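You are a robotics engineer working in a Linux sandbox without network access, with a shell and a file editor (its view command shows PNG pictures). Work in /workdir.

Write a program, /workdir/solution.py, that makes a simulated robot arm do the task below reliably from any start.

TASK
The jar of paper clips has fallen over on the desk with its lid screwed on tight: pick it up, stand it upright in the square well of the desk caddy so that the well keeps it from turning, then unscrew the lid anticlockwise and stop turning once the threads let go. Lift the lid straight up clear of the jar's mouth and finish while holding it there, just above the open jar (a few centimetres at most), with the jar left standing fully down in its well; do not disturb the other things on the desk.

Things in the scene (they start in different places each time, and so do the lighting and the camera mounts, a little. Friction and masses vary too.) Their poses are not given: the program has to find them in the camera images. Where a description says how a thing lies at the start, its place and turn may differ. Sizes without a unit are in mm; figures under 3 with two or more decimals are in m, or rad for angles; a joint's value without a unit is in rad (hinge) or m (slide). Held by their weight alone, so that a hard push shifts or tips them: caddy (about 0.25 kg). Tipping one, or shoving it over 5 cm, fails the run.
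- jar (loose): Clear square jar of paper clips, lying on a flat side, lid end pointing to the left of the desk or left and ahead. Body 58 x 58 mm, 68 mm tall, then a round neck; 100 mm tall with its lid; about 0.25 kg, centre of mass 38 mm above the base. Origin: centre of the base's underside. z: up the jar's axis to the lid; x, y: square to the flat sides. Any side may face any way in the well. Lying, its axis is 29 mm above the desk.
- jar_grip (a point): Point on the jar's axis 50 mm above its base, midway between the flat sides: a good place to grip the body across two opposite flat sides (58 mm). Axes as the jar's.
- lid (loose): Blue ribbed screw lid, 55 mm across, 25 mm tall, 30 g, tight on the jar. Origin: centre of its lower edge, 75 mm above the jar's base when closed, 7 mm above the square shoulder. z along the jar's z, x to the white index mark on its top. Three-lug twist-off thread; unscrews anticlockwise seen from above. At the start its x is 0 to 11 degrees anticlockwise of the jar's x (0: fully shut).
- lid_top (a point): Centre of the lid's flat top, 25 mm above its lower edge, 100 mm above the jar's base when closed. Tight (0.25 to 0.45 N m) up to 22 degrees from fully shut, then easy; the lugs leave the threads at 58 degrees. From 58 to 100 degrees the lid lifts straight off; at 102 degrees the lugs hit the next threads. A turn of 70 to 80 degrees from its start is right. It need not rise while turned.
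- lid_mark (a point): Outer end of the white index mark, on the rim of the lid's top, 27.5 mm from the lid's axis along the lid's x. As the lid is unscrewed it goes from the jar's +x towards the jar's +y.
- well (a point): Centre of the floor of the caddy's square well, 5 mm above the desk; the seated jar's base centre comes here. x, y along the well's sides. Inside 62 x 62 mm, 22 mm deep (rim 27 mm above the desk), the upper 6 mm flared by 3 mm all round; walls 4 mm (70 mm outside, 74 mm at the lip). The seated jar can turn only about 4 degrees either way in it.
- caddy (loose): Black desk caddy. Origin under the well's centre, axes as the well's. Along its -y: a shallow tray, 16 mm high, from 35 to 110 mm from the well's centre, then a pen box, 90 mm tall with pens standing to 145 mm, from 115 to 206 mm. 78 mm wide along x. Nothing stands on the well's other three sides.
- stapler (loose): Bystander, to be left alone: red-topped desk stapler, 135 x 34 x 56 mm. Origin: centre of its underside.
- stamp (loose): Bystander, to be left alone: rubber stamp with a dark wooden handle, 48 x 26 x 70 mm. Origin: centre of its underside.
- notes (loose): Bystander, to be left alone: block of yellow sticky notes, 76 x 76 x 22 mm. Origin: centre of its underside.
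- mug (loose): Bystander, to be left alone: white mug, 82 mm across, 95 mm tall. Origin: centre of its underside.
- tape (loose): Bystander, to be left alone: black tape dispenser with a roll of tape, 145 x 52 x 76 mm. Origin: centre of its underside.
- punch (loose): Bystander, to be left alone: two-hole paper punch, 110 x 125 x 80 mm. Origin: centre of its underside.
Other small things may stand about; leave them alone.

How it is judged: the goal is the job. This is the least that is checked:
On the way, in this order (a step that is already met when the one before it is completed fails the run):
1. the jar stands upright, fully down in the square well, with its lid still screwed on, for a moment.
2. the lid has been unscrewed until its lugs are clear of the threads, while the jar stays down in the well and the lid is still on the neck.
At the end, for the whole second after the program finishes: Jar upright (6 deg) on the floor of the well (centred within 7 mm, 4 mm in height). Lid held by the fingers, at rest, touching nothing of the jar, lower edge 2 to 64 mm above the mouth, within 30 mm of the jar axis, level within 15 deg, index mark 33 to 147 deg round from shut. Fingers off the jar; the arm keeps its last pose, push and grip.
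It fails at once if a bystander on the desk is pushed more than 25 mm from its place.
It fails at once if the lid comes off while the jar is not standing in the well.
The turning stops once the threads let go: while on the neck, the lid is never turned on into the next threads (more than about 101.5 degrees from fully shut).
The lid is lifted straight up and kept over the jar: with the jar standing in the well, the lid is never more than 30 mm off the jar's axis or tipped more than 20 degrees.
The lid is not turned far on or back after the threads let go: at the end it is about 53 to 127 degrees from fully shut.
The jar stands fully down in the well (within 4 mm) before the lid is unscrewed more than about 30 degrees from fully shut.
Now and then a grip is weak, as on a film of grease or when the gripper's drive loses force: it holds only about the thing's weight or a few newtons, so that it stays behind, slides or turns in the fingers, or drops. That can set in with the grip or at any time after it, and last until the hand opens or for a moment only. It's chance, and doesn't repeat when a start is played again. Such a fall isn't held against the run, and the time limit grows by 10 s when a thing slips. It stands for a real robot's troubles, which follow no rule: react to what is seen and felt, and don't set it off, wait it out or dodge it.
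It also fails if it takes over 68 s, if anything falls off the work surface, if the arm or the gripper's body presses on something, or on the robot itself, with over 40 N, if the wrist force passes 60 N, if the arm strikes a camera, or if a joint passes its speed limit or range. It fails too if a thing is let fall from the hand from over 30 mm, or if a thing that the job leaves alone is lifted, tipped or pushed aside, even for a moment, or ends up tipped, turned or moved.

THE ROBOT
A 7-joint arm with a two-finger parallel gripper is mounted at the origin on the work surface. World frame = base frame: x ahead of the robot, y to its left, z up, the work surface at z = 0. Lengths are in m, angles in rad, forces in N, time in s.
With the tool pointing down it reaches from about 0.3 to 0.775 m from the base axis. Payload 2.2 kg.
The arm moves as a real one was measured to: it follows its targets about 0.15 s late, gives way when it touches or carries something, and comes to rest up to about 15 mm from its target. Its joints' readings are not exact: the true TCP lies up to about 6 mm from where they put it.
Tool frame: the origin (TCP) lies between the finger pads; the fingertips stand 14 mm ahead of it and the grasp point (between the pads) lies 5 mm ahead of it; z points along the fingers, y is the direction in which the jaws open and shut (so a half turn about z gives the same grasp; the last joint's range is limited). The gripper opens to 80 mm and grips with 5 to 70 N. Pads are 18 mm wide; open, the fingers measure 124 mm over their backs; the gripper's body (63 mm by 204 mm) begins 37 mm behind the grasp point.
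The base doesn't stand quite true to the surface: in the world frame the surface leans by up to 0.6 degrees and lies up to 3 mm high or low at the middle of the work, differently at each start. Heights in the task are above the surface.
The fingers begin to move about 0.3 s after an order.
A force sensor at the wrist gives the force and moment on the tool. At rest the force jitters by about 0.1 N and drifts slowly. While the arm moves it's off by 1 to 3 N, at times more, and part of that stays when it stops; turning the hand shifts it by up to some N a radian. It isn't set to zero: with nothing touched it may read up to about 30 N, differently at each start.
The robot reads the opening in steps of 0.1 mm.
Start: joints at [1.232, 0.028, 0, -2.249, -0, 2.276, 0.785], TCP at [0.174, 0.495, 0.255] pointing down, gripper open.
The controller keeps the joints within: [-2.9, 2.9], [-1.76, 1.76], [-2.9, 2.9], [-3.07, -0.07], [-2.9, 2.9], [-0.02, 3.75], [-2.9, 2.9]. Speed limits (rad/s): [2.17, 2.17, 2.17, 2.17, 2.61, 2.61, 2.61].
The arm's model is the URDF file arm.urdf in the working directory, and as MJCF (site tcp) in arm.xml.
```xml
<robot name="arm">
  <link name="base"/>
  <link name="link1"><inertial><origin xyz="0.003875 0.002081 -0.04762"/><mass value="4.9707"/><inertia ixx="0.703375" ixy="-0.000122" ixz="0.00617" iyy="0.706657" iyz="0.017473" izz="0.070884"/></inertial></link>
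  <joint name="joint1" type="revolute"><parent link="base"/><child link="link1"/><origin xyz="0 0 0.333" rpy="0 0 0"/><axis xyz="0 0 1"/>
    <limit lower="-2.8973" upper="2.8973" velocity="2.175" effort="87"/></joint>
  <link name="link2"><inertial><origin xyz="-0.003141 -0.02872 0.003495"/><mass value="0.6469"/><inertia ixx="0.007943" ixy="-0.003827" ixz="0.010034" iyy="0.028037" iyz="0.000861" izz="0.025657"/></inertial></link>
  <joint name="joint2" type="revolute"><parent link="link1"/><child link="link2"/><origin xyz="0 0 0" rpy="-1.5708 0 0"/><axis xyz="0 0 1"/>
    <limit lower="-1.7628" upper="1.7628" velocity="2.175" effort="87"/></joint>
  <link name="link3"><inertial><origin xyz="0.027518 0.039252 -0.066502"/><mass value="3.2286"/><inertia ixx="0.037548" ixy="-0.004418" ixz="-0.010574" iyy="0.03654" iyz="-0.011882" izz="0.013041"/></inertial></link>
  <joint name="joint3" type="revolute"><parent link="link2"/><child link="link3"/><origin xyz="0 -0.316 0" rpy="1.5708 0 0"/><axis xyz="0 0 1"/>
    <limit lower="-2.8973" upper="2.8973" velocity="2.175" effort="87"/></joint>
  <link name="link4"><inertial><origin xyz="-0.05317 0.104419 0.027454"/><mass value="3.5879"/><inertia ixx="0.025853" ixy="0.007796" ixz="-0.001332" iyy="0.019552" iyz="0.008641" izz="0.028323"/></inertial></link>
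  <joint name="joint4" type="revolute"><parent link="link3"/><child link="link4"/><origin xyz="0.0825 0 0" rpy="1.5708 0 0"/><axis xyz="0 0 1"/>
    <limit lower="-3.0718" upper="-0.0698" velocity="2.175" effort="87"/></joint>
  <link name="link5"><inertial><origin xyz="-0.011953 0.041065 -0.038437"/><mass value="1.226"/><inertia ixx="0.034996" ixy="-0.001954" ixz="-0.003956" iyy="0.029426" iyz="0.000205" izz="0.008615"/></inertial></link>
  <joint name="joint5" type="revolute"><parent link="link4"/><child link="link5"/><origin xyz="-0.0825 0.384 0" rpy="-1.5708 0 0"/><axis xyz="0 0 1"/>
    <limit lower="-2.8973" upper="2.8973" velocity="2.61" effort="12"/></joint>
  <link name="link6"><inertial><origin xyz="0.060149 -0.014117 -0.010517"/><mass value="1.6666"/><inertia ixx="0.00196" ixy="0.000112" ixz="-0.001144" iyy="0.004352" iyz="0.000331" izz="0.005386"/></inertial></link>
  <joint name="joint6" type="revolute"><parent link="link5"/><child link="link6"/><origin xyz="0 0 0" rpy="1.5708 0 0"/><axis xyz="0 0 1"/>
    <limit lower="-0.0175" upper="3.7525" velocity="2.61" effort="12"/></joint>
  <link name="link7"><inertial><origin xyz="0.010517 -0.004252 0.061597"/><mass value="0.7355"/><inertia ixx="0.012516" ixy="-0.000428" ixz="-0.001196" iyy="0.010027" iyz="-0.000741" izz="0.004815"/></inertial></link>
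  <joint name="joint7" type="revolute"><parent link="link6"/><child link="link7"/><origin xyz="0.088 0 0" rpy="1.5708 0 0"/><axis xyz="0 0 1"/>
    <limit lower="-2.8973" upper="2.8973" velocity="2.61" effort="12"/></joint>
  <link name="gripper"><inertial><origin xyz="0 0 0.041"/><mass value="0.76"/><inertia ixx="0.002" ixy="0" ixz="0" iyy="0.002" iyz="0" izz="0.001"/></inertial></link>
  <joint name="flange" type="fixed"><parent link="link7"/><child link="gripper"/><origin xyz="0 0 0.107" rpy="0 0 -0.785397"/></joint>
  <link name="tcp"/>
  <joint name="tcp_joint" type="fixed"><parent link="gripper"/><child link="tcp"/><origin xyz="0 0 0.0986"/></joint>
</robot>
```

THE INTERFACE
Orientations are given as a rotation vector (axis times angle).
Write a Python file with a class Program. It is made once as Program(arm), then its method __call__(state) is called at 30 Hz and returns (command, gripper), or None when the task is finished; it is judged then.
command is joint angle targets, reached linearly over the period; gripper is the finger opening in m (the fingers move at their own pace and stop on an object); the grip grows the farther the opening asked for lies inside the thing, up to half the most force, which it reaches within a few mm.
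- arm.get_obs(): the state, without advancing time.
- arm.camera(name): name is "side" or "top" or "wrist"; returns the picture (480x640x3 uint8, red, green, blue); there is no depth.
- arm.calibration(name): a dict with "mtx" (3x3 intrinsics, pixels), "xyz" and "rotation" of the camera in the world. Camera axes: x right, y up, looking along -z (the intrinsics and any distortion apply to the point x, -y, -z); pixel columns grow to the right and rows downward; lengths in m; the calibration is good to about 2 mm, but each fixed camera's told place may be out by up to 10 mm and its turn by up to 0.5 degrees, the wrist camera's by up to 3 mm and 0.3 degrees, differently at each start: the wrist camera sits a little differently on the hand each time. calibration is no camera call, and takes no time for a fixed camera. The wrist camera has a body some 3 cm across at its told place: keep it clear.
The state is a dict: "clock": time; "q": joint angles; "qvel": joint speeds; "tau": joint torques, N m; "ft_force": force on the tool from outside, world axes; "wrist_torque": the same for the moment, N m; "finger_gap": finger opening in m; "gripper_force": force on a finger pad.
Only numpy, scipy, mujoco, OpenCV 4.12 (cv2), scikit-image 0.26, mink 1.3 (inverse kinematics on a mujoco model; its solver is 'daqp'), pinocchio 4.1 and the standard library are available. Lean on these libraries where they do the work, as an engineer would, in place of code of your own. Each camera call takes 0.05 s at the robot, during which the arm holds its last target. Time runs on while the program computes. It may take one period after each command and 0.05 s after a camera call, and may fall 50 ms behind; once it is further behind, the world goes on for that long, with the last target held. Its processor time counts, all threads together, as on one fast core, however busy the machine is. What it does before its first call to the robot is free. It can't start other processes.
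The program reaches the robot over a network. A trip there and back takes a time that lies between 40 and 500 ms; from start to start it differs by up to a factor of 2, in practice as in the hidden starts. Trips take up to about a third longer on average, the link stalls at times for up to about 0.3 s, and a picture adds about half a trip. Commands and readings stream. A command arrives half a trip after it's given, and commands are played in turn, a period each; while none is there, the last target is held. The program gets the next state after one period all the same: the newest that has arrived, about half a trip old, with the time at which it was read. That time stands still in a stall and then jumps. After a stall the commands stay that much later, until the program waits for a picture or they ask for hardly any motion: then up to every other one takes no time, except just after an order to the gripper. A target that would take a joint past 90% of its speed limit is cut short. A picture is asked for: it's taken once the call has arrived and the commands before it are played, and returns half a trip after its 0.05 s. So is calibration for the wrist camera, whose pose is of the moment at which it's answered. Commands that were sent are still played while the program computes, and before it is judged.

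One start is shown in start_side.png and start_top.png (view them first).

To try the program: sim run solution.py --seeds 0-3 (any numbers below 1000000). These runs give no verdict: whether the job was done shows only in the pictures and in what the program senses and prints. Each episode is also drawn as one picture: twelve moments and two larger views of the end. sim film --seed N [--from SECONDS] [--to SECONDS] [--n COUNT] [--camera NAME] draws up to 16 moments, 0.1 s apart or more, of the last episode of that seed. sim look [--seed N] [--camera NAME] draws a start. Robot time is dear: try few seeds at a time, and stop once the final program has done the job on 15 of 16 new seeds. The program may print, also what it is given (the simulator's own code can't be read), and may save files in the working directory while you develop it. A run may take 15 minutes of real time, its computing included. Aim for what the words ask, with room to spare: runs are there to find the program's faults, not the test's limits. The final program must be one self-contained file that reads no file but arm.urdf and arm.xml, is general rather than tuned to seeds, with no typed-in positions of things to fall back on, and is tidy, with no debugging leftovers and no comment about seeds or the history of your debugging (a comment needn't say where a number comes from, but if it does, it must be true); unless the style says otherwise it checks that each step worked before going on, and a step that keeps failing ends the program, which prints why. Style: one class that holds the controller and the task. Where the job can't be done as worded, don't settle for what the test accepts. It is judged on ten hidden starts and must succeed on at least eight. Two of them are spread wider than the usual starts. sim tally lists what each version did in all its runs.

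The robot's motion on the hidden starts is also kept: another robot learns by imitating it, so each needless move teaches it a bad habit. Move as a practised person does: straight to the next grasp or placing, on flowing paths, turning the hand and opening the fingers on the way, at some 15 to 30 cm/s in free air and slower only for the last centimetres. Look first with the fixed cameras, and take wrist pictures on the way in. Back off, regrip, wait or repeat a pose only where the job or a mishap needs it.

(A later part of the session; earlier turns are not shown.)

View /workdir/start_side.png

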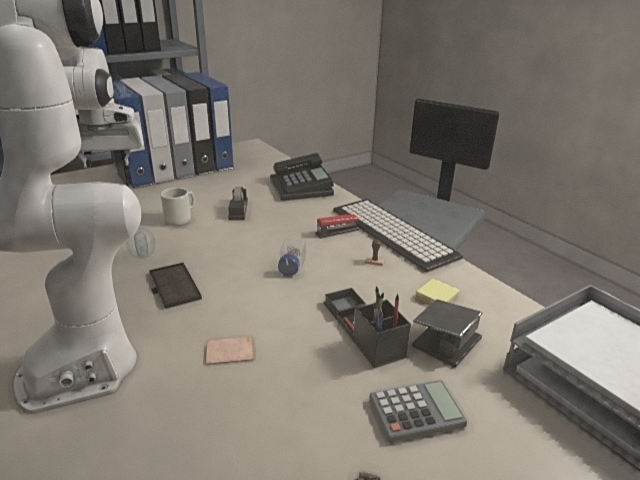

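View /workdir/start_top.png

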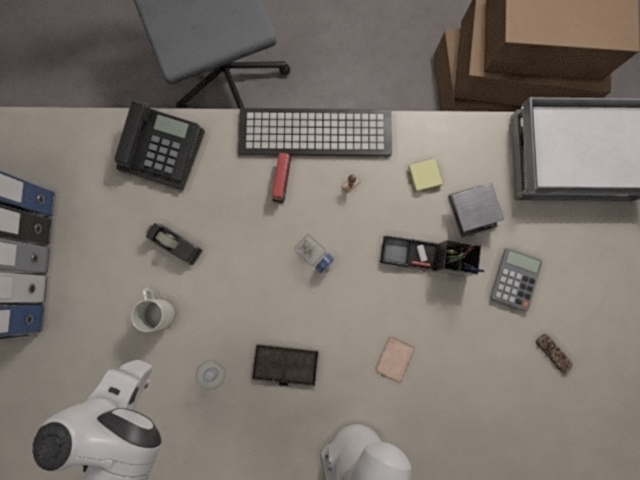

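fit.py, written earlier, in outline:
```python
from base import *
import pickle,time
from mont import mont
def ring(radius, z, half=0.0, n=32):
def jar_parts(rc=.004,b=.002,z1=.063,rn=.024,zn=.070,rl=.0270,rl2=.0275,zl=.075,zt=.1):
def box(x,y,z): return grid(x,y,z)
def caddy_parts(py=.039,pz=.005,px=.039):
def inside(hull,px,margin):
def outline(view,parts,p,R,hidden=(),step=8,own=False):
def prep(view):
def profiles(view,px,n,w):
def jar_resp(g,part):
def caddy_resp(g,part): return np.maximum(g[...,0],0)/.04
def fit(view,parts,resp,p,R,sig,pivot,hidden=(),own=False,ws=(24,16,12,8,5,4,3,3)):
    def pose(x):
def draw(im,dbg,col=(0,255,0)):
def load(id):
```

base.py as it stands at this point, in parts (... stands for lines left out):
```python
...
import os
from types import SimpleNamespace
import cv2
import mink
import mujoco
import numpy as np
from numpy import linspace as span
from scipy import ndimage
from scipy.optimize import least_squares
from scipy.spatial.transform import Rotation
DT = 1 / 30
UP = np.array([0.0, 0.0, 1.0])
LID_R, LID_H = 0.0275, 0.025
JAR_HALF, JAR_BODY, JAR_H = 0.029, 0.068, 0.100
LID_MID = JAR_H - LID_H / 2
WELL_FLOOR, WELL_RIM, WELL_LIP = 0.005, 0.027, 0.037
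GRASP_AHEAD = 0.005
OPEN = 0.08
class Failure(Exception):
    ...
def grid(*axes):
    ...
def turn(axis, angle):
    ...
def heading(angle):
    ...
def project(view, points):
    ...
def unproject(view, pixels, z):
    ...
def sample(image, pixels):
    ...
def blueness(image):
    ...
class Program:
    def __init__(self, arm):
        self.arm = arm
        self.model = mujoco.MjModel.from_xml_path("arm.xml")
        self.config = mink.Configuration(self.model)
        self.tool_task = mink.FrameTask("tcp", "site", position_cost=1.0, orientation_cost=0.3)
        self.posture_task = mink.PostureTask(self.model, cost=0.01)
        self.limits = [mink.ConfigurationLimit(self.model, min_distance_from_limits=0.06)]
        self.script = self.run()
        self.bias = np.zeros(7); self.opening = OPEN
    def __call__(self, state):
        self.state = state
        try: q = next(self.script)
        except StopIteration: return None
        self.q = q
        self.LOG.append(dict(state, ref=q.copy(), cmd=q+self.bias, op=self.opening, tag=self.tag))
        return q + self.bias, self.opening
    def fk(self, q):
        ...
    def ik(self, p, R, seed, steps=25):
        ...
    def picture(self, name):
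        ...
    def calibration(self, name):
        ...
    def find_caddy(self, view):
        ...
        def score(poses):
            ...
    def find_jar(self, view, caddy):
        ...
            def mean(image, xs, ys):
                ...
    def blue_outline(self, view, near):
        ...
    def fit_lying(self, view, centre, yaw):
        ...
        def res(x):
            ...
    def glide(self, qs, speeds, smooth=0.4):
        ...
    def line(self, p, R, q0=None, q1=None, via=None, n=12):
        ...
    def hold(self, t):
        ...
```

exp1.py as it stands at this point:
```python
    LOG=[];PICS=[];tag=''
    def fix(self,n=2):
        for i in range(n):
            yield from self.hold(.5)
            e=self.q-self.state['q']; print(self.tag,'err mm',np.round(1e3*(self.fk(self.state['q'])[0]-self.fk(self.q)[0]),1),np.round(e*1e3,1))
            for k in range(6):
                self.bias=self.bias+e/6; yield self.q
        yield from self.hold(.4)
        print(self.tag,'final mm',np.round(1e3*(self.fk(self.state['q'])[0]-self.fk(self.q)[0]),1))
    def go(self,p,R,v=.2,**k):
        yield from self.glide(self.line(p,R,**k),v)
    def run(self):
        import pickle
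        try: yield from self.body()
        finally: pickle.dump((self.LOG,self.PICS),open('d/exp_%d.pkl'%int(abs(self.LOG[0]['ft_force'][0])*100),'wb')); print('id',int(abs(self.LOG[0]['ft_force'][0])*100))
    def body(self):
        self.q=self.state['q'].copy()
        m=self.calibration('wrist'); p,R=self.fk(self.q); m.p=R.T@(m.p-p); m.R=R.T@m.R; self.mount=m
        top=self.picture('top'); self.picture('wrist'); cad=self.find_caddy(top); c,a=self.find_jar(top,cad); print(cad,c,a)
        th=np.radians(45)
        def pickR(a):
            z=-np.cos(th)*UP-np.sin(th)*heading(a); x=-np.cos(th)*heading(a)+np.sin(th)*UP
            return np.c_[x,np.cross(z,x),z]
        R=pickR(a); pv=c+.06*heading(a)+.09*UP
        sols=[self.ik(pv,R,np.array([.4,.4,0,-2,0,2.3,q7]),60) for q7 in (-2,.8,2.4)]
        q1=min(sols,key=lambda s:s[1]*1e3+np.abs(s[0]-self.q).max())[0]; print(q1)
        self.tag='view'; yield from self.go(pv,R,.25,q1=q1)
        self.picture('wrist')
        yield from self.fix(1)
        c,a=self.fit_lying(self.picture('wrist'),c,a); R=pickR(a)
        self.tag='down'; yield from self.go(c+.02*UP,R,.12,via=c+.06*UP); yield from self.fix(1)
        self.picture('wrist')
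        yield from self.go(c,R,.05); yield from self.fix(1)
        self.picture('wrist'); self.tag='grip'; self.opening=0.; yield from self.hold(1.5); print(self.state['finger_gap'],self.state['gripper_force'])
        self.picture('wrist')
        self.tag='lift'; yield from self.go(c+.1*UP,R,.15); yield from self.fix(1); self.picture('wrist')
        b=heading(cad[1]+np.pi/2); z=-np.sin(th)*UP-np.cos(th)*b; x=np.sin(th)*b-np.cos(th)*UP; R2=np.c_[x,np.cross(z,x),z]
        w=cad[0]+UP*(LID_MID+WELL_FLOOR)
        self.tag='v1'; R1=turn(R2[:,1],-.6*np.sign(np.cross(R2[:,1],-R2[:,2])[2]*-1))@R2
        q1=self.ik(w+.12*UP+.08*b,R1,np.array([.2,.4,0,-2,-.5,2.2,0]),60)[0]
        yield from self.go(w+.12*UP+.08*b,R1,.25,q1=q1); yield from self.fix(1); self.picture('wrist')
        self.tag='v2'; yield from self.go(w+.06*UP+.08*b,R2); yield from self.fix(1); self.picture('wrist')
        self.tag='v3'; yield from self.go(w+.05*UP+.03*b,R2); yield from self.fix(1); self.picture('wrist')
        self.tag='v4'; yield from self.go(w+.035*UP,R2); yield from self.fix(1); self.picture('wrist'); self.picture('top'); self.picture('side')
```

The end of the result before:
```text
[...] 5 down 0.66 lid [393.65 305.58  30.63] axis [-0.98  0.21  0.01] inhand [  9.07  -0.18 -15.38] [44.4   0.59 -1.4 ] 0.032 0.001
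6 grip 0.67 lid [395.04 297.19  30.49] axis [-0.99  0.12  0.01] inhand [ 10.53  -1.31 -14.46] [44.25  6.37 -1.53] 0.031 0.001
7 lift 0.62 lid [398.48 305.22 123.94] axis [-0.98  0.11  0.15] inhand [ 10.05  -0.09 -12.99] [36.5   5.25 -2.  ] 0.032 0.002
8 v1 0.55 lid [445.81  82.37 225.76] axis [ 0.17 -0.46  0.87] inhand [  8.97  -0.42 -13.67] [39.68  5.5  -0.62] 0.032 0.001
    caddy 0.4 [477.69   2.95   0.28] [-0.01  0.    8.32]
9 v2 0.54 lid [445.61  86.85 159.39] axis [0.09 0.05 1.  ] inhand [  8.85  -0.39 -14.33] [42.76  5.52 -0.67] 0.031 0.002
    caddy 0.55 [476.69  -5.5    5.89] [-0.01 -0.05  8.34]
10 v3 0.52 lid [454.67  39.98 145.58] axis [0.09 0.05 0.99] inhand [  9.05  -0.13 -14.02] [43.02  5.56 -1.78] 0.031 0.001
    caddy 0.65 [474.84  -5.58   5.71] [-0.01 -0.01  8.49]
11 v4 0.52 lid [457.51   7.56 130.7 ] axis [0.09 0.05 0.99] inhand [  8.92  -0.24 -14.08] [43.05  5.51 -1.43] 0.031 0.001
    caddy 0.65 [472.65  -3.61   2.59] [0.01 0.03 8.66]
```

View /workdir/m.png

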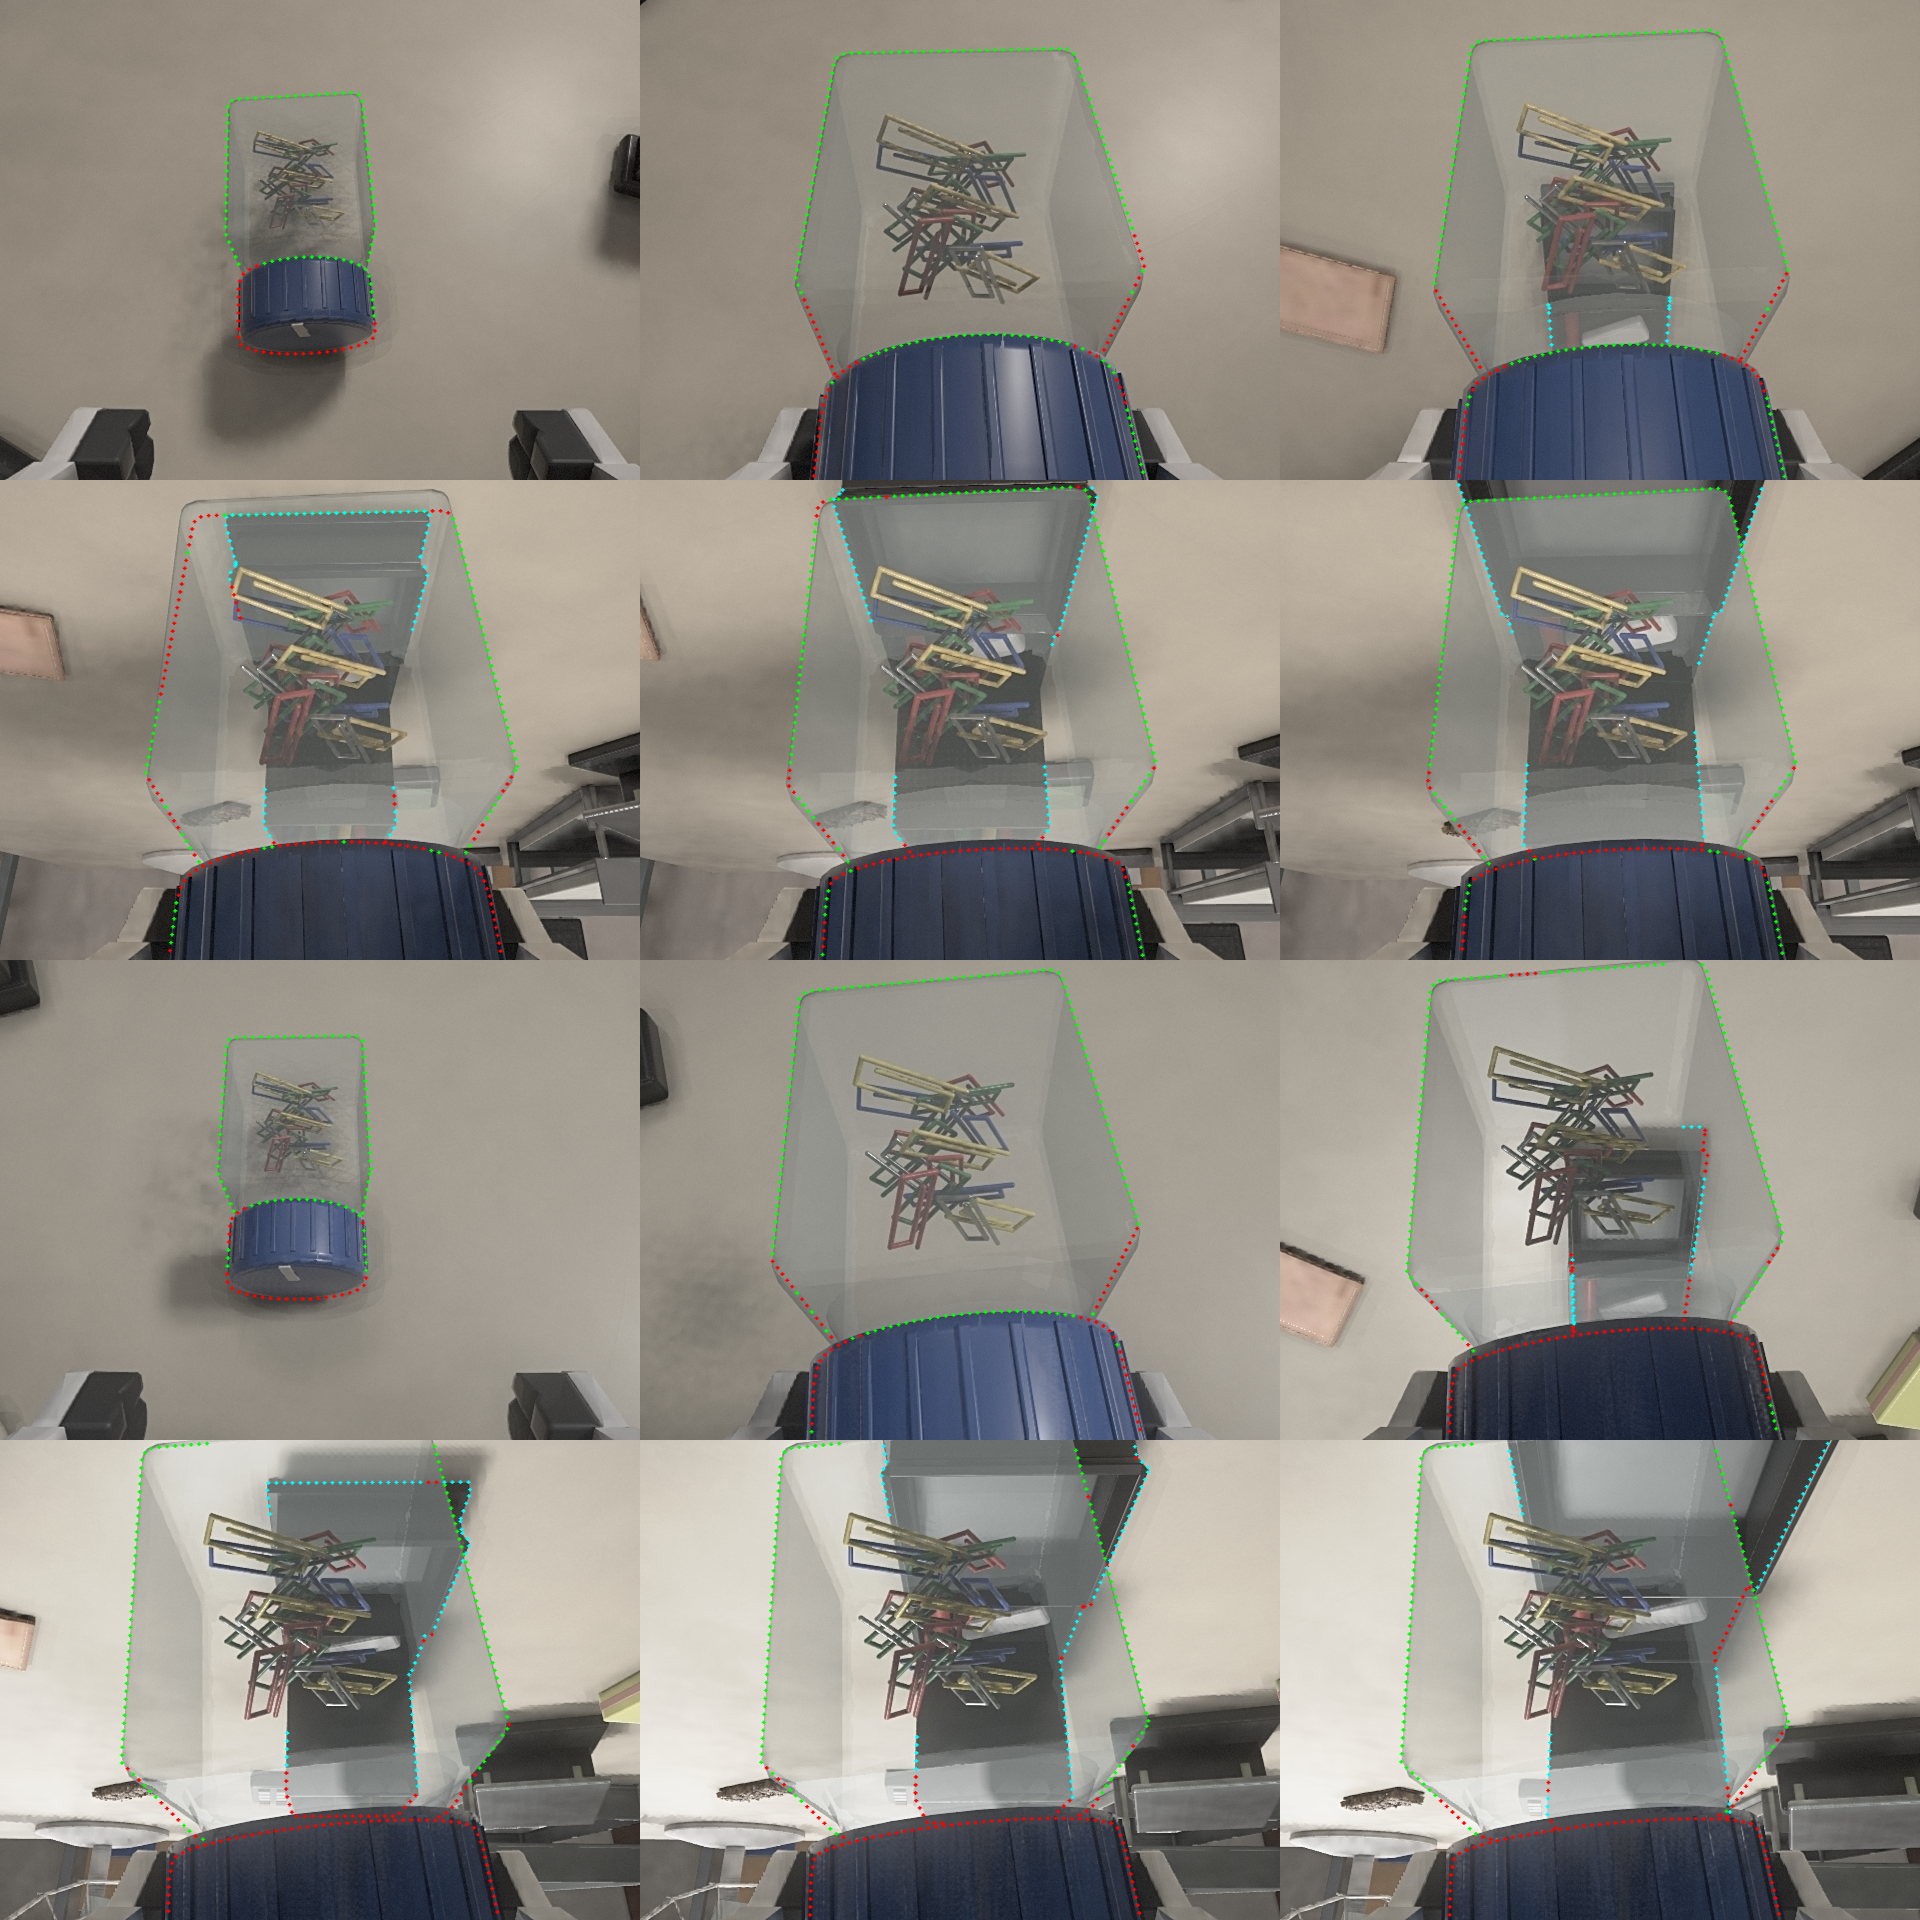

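```bash
cd /workdir; python - <<'E'
s=open('base.py').read()
s=s.replace("""        self.q = q
        self.LOG.append(dict(state, ref=q.copy(), cmd=q+self.bias, op=self.opening, tag=self.tag))
        return q + self.bias, self.opening
""","""        self.drag = np.clip(self.drag + np.clip((q - self.q) / 0.002, -0.4, 0.4), -1, 1)
        self.q = q
        self.fk(q); J=np.zeros((6,7)); mujoco.mj_jacBody(self.model,self.config.data,J[:3],J[3:],8)
        K=np.diag([40,30,50,23,35,24,13.])+J.T@np.diag([750,750,750,14,14,14.])@J
        Jt=np.zeros((3,7)); mujoco.mj_jacSite(self.model,self.config.data,Jt,None,0)
        cmd=q+np.linalg.solve(K,.9*np.array([0.76,0.8,0.75,1.0,0.74,0.95,0.47])*self.drag+Jt[2]*self.load)+self.bias
        self.LOG.append(dict(state, ref=q.copy(), cmd=cmd, op=self.opening, tag=self.tag))
        return cmd, self.opening
""").replace("self.bias = np.zeros(7);","self.bias = np.zeros(7); self.drag=np.zeros(7); self.load=2.;")
open('base.py','w').write(s)
e=open('exp1.py').read()
e=e[:e.index("        th=np.radians(45)")]+'''
        b=heading(cad[1]+np.pi/2)
        def Rt(t,b=b):
            z=-np.cos(t)*UP-np.sin(t)*b; x=np.cos(t)*b-np.sin(t)*UP; return np.c_[x,np.cross(z,x),z]
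        def pic():
            yield from self.hold(.3)
            self.picture('wrist'); print(self.tag,np.round(1e3*(self.fk(self.state['q'])[0]-self.fk(self.q)[0]),1),np.round(1e3*(self.state['q']-self.q)))
        self.tag='a'; yield from self.go(cad[0]+.19*UP+.02*b,Rt(.25),.3); yield from pic()
        q0=self.q.copy()
        for j in range(7):
            for s in (1,-1):
                self.tag='j%d%+d'%(j+1,s); q=q0.copy(); q[j]+=.05*s
                yield from self.glide([q0,q,q0],.15,.2); yield from pic()
        self.tag='mv'; q=q0.copy(); q[0]+=.15
        yield from self.glide([q0,q],.15,.2); self.picture('wrist'); yield from pic()
        yield from self.glide([q,q0],.15,.2); self.picture('wrist'); yield from pic()
        w=cad[0]+UP*(LID_MID+WELL_FLOOR); R2=Rt(.785)
        for t,p in (('v2',w+.06*UP+.08*b),('v3',w+.05*UP+.03*b),('v4',w+.035*UP)):
            self.tag=t; yield from self.go(p,R2); yield from pic()
        self.tag='o'; yield from self.go(w+.08*UP,Rt(.3,heading(cad[1]+.6))); yield from pic()
        self.tag='o'; yield from self.go(w+.04*UP,Rt(0,heading(cad[1]))); yield from pic()
'''
open('exp2.py','w').write(e)
E
cat base.py exp2.py > e2.py; sim run e2.py --seeds 2-2
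```

```text
seed 2: ran (31.07 s, 0.19 s of it while the program computed)
  peaks (forces smoothed over 0.04 s; joint_speed as a share of its limit): {'wrist_N': 2.51, 'joint_speed': 0.55}
  printed:
    (array([ 0.445 , -0.0785,  0.    ]), np.float64(-0.06400000000000006)) [0.54973956 0.06026087 0.029     ] 5.1312680008633285
    a [ 1.7 -3.4 -1.8] [-3. 10. -4.  2. -3. 11.  3.]
    j1+1 [ 1.8 -3.5 -1.7] [-1. 10. -7.  3.  1. 11. -5.]
    j1-1 [ 2.5  0.8 -1.8] [ 12.  10. -11.   3.   2.  11.  -6.]
    j2+1 [4.7 0.1 0.4] [ 12.   9. -12.   8.   2.  12.  -6.]
    j2-1 [ 3.3 -0.  -1.4] [ 12.  11. -12.   5.   2.  12.  -6.]
    j3+1 [ 3.  -1.6 -1.5] [ 13.  11. -17.   5.   3.  12.  -7.]
    j3-1 [ 3.6  2.6 -1.3] [10. 12. -4.  5.  4. 12. -7.]
    j4+1 [ 0.4  2.7 -4. ] [ 9. 12. -4. -2.  4. 12. -7.]
    j4-1 [ 5.1  2.4 -0.3] [ 9. 12. -4.  8.  4. 13. -7.]
    j5+1 [ 5.   2.8 -0.4] [ 9. 12. -4.  8. 10. 13. -7.]
    j5-1 [ 5.2  2.1 -0.2] [ 9. 12. -4.  8. -1. 13. -7.]
    j6+1 [ 2.7  1.1 -1. ] [ 9. 12. -4.  8. -1.  1. -7.]
    j6-1 [ 2.4  0.7 -0.9] [ 9. 12. -4.  9. -1. -3. -7.]
    j7+1 [ 2.4  0.7 -0.9] [ 9. 12. -4.  9. -1. -3. -6.]
    j7-1 [ 2.4  0.7 -0.9] [ 9. 12. -4.  9. -1. -3. -6.]
    mv [ 3.2  2.1 -0.4] [ 1. 12.  6.  9. -1.  2. -2.]
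    mv [ 3.  -2.3 -0.4] [-9. 12.  7.  9. -1.  2. -2.]
    v2 [ 2.8  2.5 -3.8] [ 8. 24. -1. 16.  4. -5.  4.]
    v3 [ 3.  -2.9 -4.6] [-3. 21. -5. 10.  2. 12.  2.]
    v4 [-0.3 -2.5 -1.6] [-5.  2. -5. -3.  1. 14. -5.]
    o [ 2.4 -3.7  2.4] [ -1.   6.  -5.  14.  -1. -12.  -9.]
    o [-0.2 -2.9 -2.7] [-0.  9. -3. -1. -4. 11. -6.]
    id 51
seed 2 drawn, picture: /workdir/pics/film_5_2.png
1 run
```

```bash
cd /workdir; mv d/exp_51.pkl d/exp_cal.pkl; cat > t1.py <<'E'
from fit import *
L,V=load('cal'); ims=[]; cad=(.445,-.0785,-.064)
for i in range(2,len(V)):
    v=V[i]
    cp,cR=np.r_[cad[:2],0],turn(UP,cad[2])
    cp,cR,s,dbg=fit(v,caddy_parts(),caddy_resp,cp,cR,[.02,.02,.005,.01,.01,.05],np.zeros(3),ws=(40,30,24,16,12,8,5,4,3,3))
    print(i,v.tag,round(s,2),1e3*cp,np.degrees(Rotation.from_matrix(cR).as_rotvec()),v.st['qvel'][0].round(3),v.st['clock'])
    im=v.image[...,::-1].copy(); draw(im,dbg)
    if i==2 or i>20: ims.append(im)
mont(ims,3,'m.png')
E
python t1.py
```

View /workdir/m.png

```text
2 a 0.95 [445.81 -78.09  -0.54] [-0.01 -0.42 -2.48] -0.001 4.05
3 j1+1 0.95 [445.65 -78.05  -0.67] [-0.01 -0.42 -2.49] -0.001 5.2583
4 j1-1 0.94 [445.77 -78.17  -0.67] [ 0.01 -0.42 -2.51] -0.001 6.4417
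5 j2+1 0.94 [445.76 -78.19  -0.71] [ 0.01 -0.44 -2.5 ] -0.0 7.5583
6 j2-1 0.94 [445.75 -78.09  -0.65] [ 0.01 -0.42 -2.51] 0.001 8.65
7 j3+1 0.93 [445.7  -78.12  -0.67] [ 0.01 -0.42 -2.5 ] -0.0 9.825
8 j3-1 0.95 [445.82 -78.29  -0.64] [ 0.   -0.43 -2.52] -0.0 10.95
9 j4+1 0.94 [445.81 -77.97  -0.63] [ 0.02 -0.44 -2.48] -0.0 12.2417
10 j4-1 0.95 [445.85 -78.15  -0.65] [ 0.02 -0.43 -2.5 ] -0.0 13.475
11 j5+1 0.95 [445.86 -78.2   -0.66] [ 0.01 -0.44 -2.5 ] 0.0 14.425
12 j5-1 0.95 [445.84 -78.16  -0.64] [ 0.01 -0.43 -2.5 ] 0.001 15.3917
13 j6+1 0.94 [445.72 -78.14  -0.68] [ 0.   -0.42 -2.5 ] -0.0 16.4083
14 j6-1 0.94 [445.98 -78.07  -0.65] [ 0.01 -0.43 -2.5 ] 0.0 17.4167
15 j7+1 0.94 [445.8  -78.15  -0.69] [ 0.   -0.41 -2.5 ] 0.001 18.3333
16 j7-1 0.93 [445.77 -78.16  -0.68] [ 0.01 -0.4  -2.5 ] -0.001 19.3833
17 mv 0.92 [448.7  -71.23   0.22] [ 0.04 -0.26 -1.7 ] -0.002 20.4
18 mv 0.92 [447.87 -77.43   0.02] [ 0.07 -0.26 -2.47] 0.0 21.05
19 mv 0.95 [444.85 -83.61  -0.42] [ 0.04 -0.42 -3.21] -0.023 22.0333
20 mv 0.93 [445.7  -78.17  -0.65] [ 0.01 -0.42 -2.5 ] 0.0 22.65
21 v2 0.87 [447.2  -77.16  -0.16] [ 0.26 -0.14 -2.45] -0.001 24.0333
22 v3 0.88 [445.   -75.31  -0.88] [ 0.24 -0.05 -2.37] -0.0 25.4333
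23 v4 0.85 [443.84 -74.86  -1.18] [ 0.24 -0.05 -2.34] 0.0 26.7667
24 o 0.83 [442.78 -79.46  -2.72] [-0.44 -0.69 -2.61] -0.001 28.35
25 o 0.91 [442.46 -76.06  -3.14] [-0.22 -0.12 -2.57] 0.0 29.6917
```

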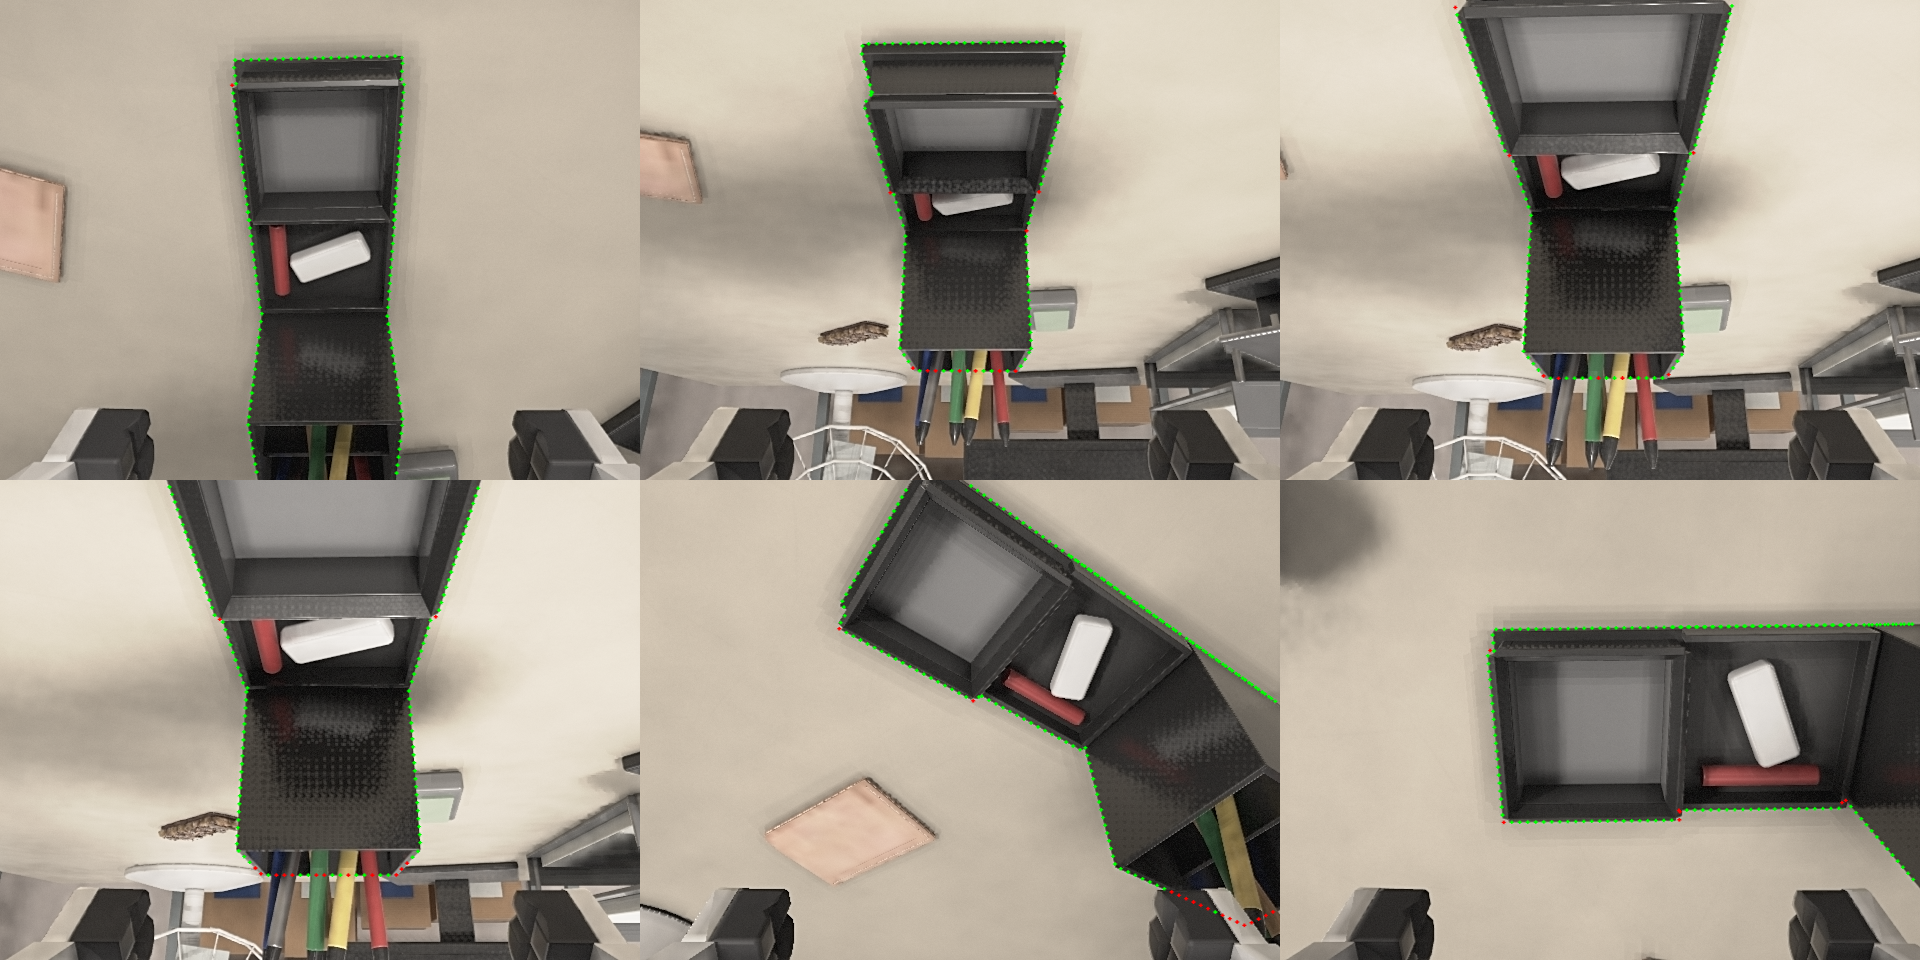

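```bash
cd /workdir; cat > t2.py <<'E'
from fit import *
L,V=load('cal'); cad=(.445,-.0785,-.064); obs=[]
p0,R0=PR.fk(V[2].st['q']); mp,mR=R0.T@(V[2].p-p0),R0.T@V[2].R
for i in (2,18,21,22,23,24,25):
    v=V[i]
    cp,cR,s,dbg=fit(v,caddy_parts(),caddy_resp,np.r_[cad[:2],0],turn(UP,cad[2]),[.02,.02,.01,.05,.05,.05],np.zeros(3),ws=(40,30,24,16,12,8,5,4,3,3))
    print(i,s,1e3*cp,np.degrees(Rotation.from_matrix(cR).as_rotvec()),v.st['q'])
    obs.append((v.st['q'],v.R.T@(cp-v.p),v.R.T@cR))
rv=lambda x:Rotation.from_rotvec(x).as_matrix()
for mode in ('const','gain'):
  def res(x):
    r=[]
    for q,cp,cR in obs:
        p,R=PR.fk(q+x[:7]+(x[19:26]*(q-obs[0][0]) if mode=='gain' else 0)); cam=p+R@(mp+x[7:10]); Rc=R@mR@rv(x[10:13])
        r+=[(cam+Rc@cp-x[13:16])/.0003,Rotation.from_matrix(Rc@cR@rv(x[16:19]).T).as_rotvec()/.003]
    return np.r_[np.concatenate(r),x[:7]/.03,x[7:10]/.002,x[10:13]/.003,x[15]/.002,x[16:18]/.006,x[19:]/.03]
  x=np.zeros(26); x[13:15]=cad[:2]; r=least_squares(res,x); print(mode,r.x*1e3); print(r.fun[:42].reshape(-1,6))
E
python t2.py
```

```text
2 0.9545135770769277 [445.86 -78.1   -0.54] [-0.01 -0.58 -2.43] [ 0.55 -0.06 -0.63 -2.53 -0.46  2.44 -0.44]
18 0.9302510134437685 [447.96 -77.24   0.04] [ 0.5  -0.58 -2.39] [ 0.7  -0.06 -0.62 -2.52 -0.45  2.43 -0.45]
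21 0.865723871027987 [447.21 -77.08  -0.11] [ 0.3  -0.2  -2.43] [ 0.68  0.22 -0.43 -2.37 -0.8   2.11  0.11]
22 0.877785611978746 [445.01 -75.35  -0.86] [ 0.26 -0.07 -2.37] [ 0.61  0.22 -0.49 -2.43 -0.88  2.22  0.1 ]
23 0.8507908647818538 [443.84 -74.86  -1.16] [ 0.25 -0.07 -2.34] [ 0.57  0.24 -0.53 -2.45 -0.94  2.29  0.1 ]
24 0.8350148632951141 [442.83 -79.51  -2.65] [-0.37 -1.11 -2.59] [ 0.42  0.1  -0.54 -2.36 -0.17  2.2   0.23]
25 0.9041757993143624 [442.47 -76.18  -3.18] [-0.5  -0.35 -2.48] [ 0.4   0.11 -0.56 -2.56  0.1   2.65  0.59]
const [  0.02  -6.72 -11.38  -0.36  24.04  -8.29   2.99   1.65  -0.06  -2.02  -5.19   2.3    0.88 441.89 -77.25   1.98   9.68  -5.51 -79.58   0.     0.     0.     0.     0.
   0.     0.  ]
[[ 0.98 -0.78  1.45  0.52 -0.02  0.45]
 [-0.75  1.05  0.98  3.23  0.39  0.72]
 [-0.72 -2.63  1.48 -0.24  0.37 -0.55]
 [-0.37  1.64  0.14 -0.77  0.5  -0.41]
 [ 0.3   1.4   0.08 -1.24  0.06 -0.33]
 [-0.23 -0.43 -1.89 -0.41 -3.01 -0.14]
 [ 0.8  -0.25 -2.08 -0.29  1.21  0.26]]
gain [  0.02 -15.24   3.76  -8.46  22.77 -12.44  -0.06   3.19   1.04   0.72  -4.88   0.22   0.31 440.61 -68.75  -1.07  13.69  -1.63 -59.1    2.3   -5.46  28.36   0.69  -0.33
  -2.43   0.92]
[[ 0.41 -0.86  0.98  0.03 -0.27  0.03]
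 [-1.05  0.21  0.16  2.55  0.3   0.5 ]
 [ 0.38 -1.31  1.02  0.03  0.73  0.32]
 [-0.13  1.46 -0.02 -0.44  0.71 -0.25]
 [ 0.26  0.7   0.03 -0.78  0.19 -0.6 ]
 [-0.34  0.16 -1.1  -0.19 -3.31 -0.11]
 [ 0.47 -0.36 -1.14 -0.05  1.48  0.11]]
```

```bash
cd /workdir; cat > t3.py <<'E'
from fit import *
import fit as F
from scipy.optimize import minimize
L,V=load(767)
def parts(x):
    rc,b,z1,z2,h2,rn,zn,rl,zl,rl2,zc,rt=x*1e-3
    body=np.r_[ring(rc-b,0,JAR_HALF-rc,16),ring(rc,b,JAR_HALF-rc,16),ring(rc,z1,JAR_HALF-rc,16),ring(rc-h2,z2,JAR_HALF-rc,16),ring(rn,zn)]
    lid=np.r_[ring(rl,zl),ring(rl2,zl+.003),ring(rl2,zc),ring(rt,.1)]
    return [body,lid]
def resp(g,part):
    body=np.hypot(g[...,0],np.minimum(g[...,1],0))
    return np.where(part[:,None]==1,np.maximum(-g[...,1]+g[...,0],0)/.08,body/.012)
x=np.array([4,2,62,65,1,24,70,27,75,27.3,98,26.]); poses={}
p,R=lying(np.array([.391,.3065,.030]),2.932)
for i in (3,4,5,6,7):
    if i==7:
        gp,gR=PR.fk(V[6].st['q']); g2,R2=PR.fk(V[7].st['q']); p,R=g2+R2@gR.T@(p-gp),R2@gR.T@R
    for k in range(3): p,R,s,dbg=fit(V[i],parts(x),resp,p,R,[.01,.01,.01,.2,.2,.1],PIV,own=True,ws=(40,30,24,16,12,8,5,4,3,3))
    poses[i]=(p,R)
def cost(x):
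    t=0
    for i in poses:
        t+=fit(V[i],parts(x),resp,*poses[i],[.01,.01,.01,.2,.2,.1],PIV,own=True,ws=(6,4,3))[2]
    return -t/len(poses)
best=cost(x); print(best)
for st in (1,.5,.25):
  for rep in range(2):
    for j in range(len(x)):
        for s in (st,-st):
            while True:
                y=x.copy(); y[j]+=s; c=cost(y)
                if c<best-1e-3: x,best=y,c
                else: break
  print(x,best)
ims=[]
for i in (3,4,5,7):
    p,R,s,dbg=fit(V[i],parts(x),resp,*poses[i],[.01,.01,.01,.2,.2,.1],PIV,own=True); print(i,s,1e3*(p+R@PIV),R[:,2])
    im=V[i].image[...,::-1].copy(); draw(im,dbg); ims.append(im if i>3 else cv2.resize(im[60:360,100:500],(640,480)))
mont(ims,2,'m.png',1.5)
E
python t3.py
```

View /workdir/m.png

```text
-0.6968067248697775
[ 4.   1.  63.  66.   1.  22.  72.  27.  75.  27.3 98.  26. ] -0.7409365394728632
[ 4.   1.5 63.  66.   1.  21.  72.  27.5 75.  26.8 98.  26. ] -0.7620314115145445
[ 4.   1.5 63.  66.   1.  21.  72.  27.5 75.  26.8 98.  26. ] -0.7620314115145445
3 0.6818707198946063 [390.34 306.64  31.22] [-0.98  0.2   0.02]
4 0.7971684115276849 [391.28 305.6   31.38] [-0.98  0.2   0.02]
5 0.8318724658048344 [393.62 305.88  30.68] [-0.98  0.21  0.01]
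7 0.8155966406394369 [398.11 305.51 124.35] [-0.98  0.12  0.15]
```

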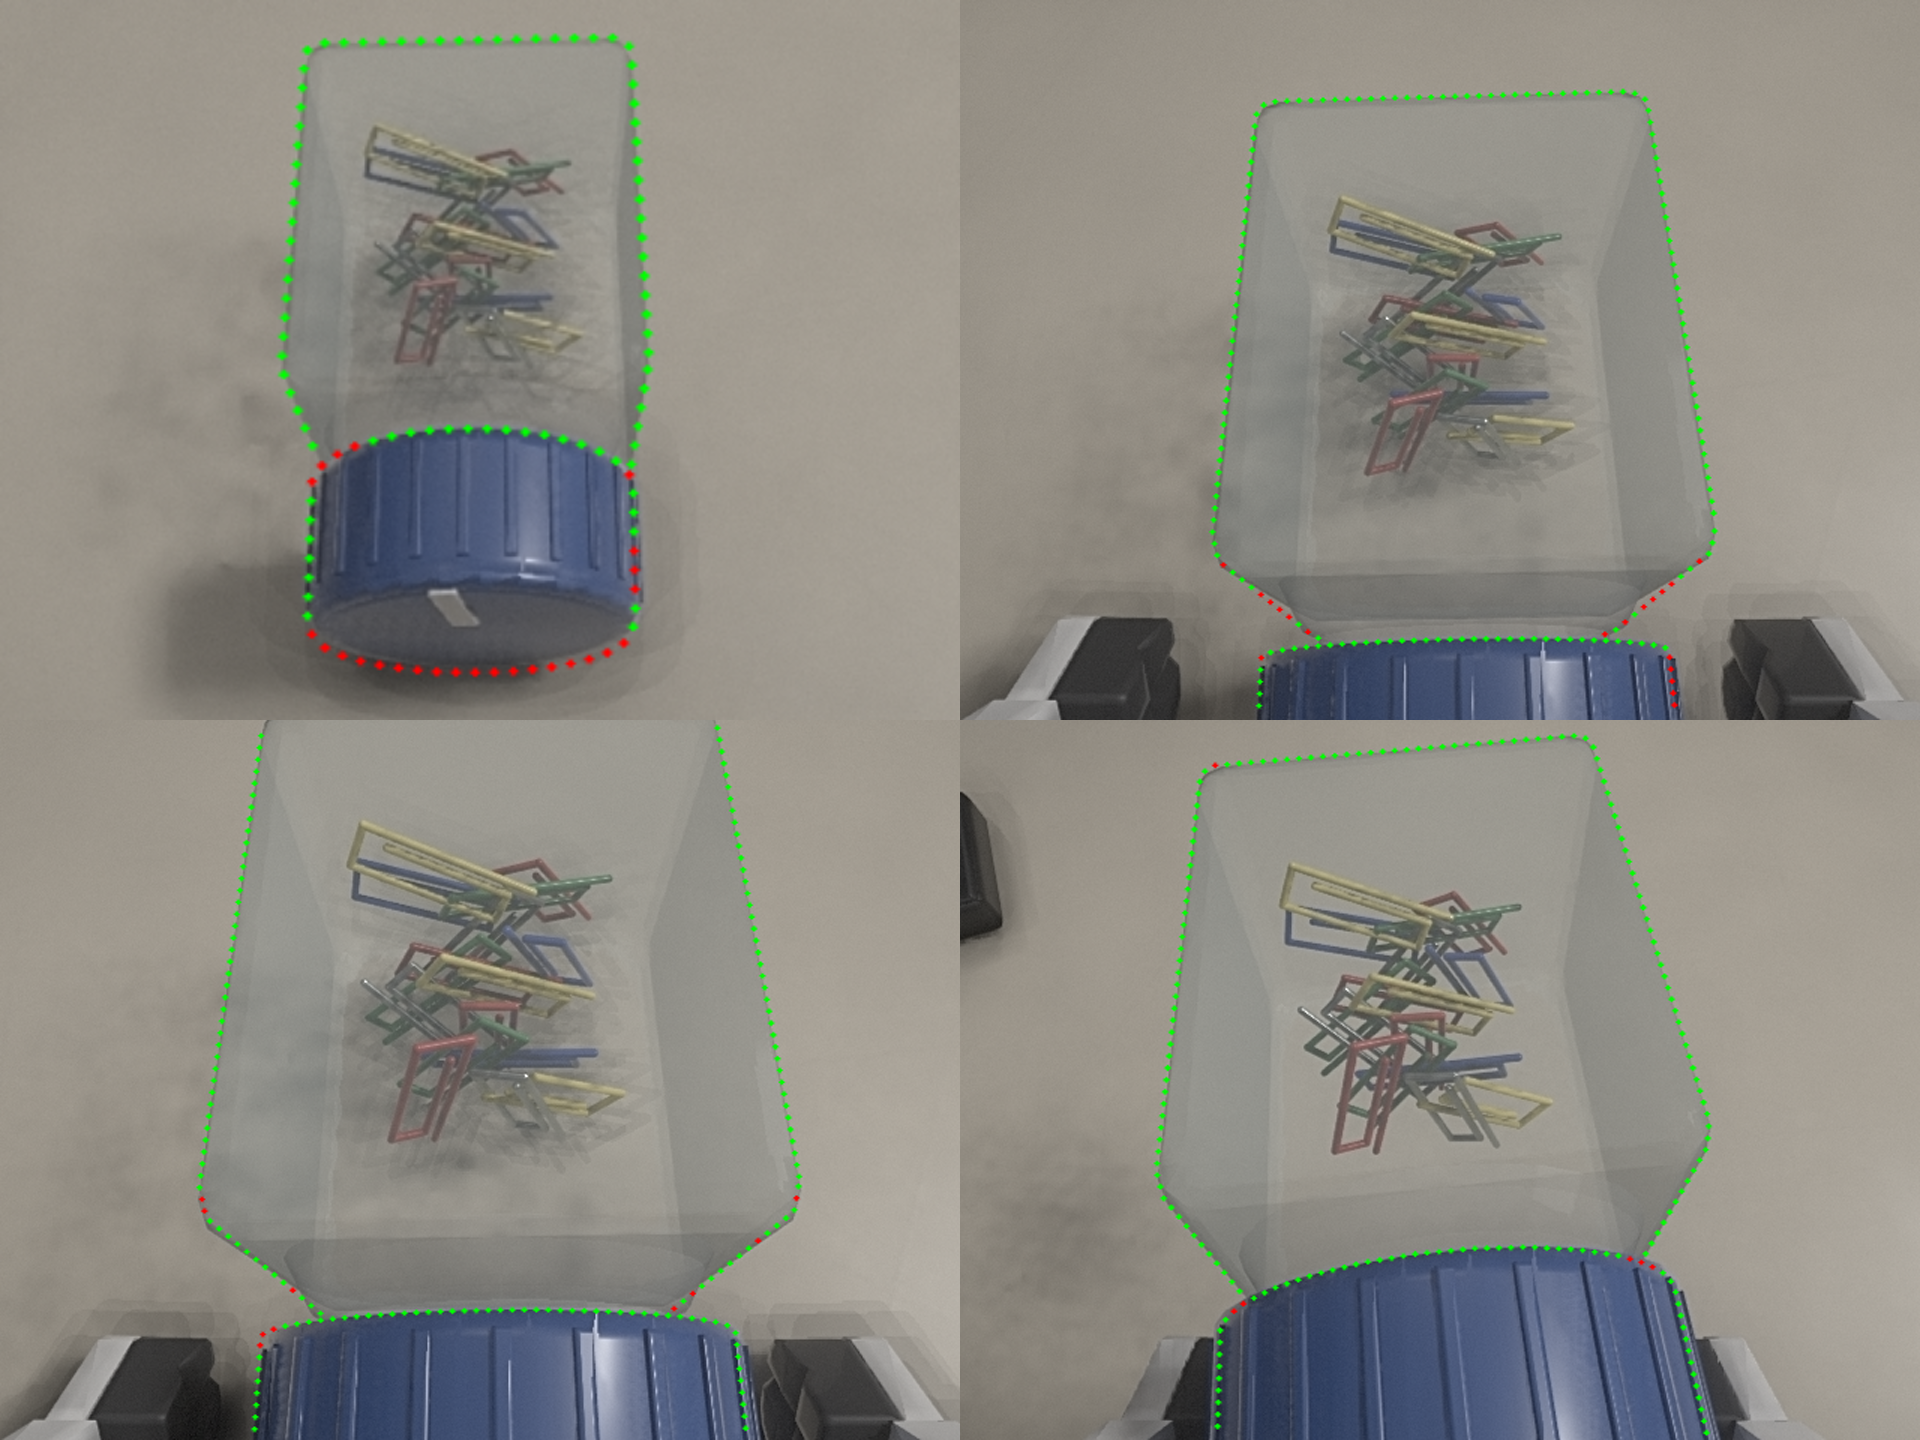

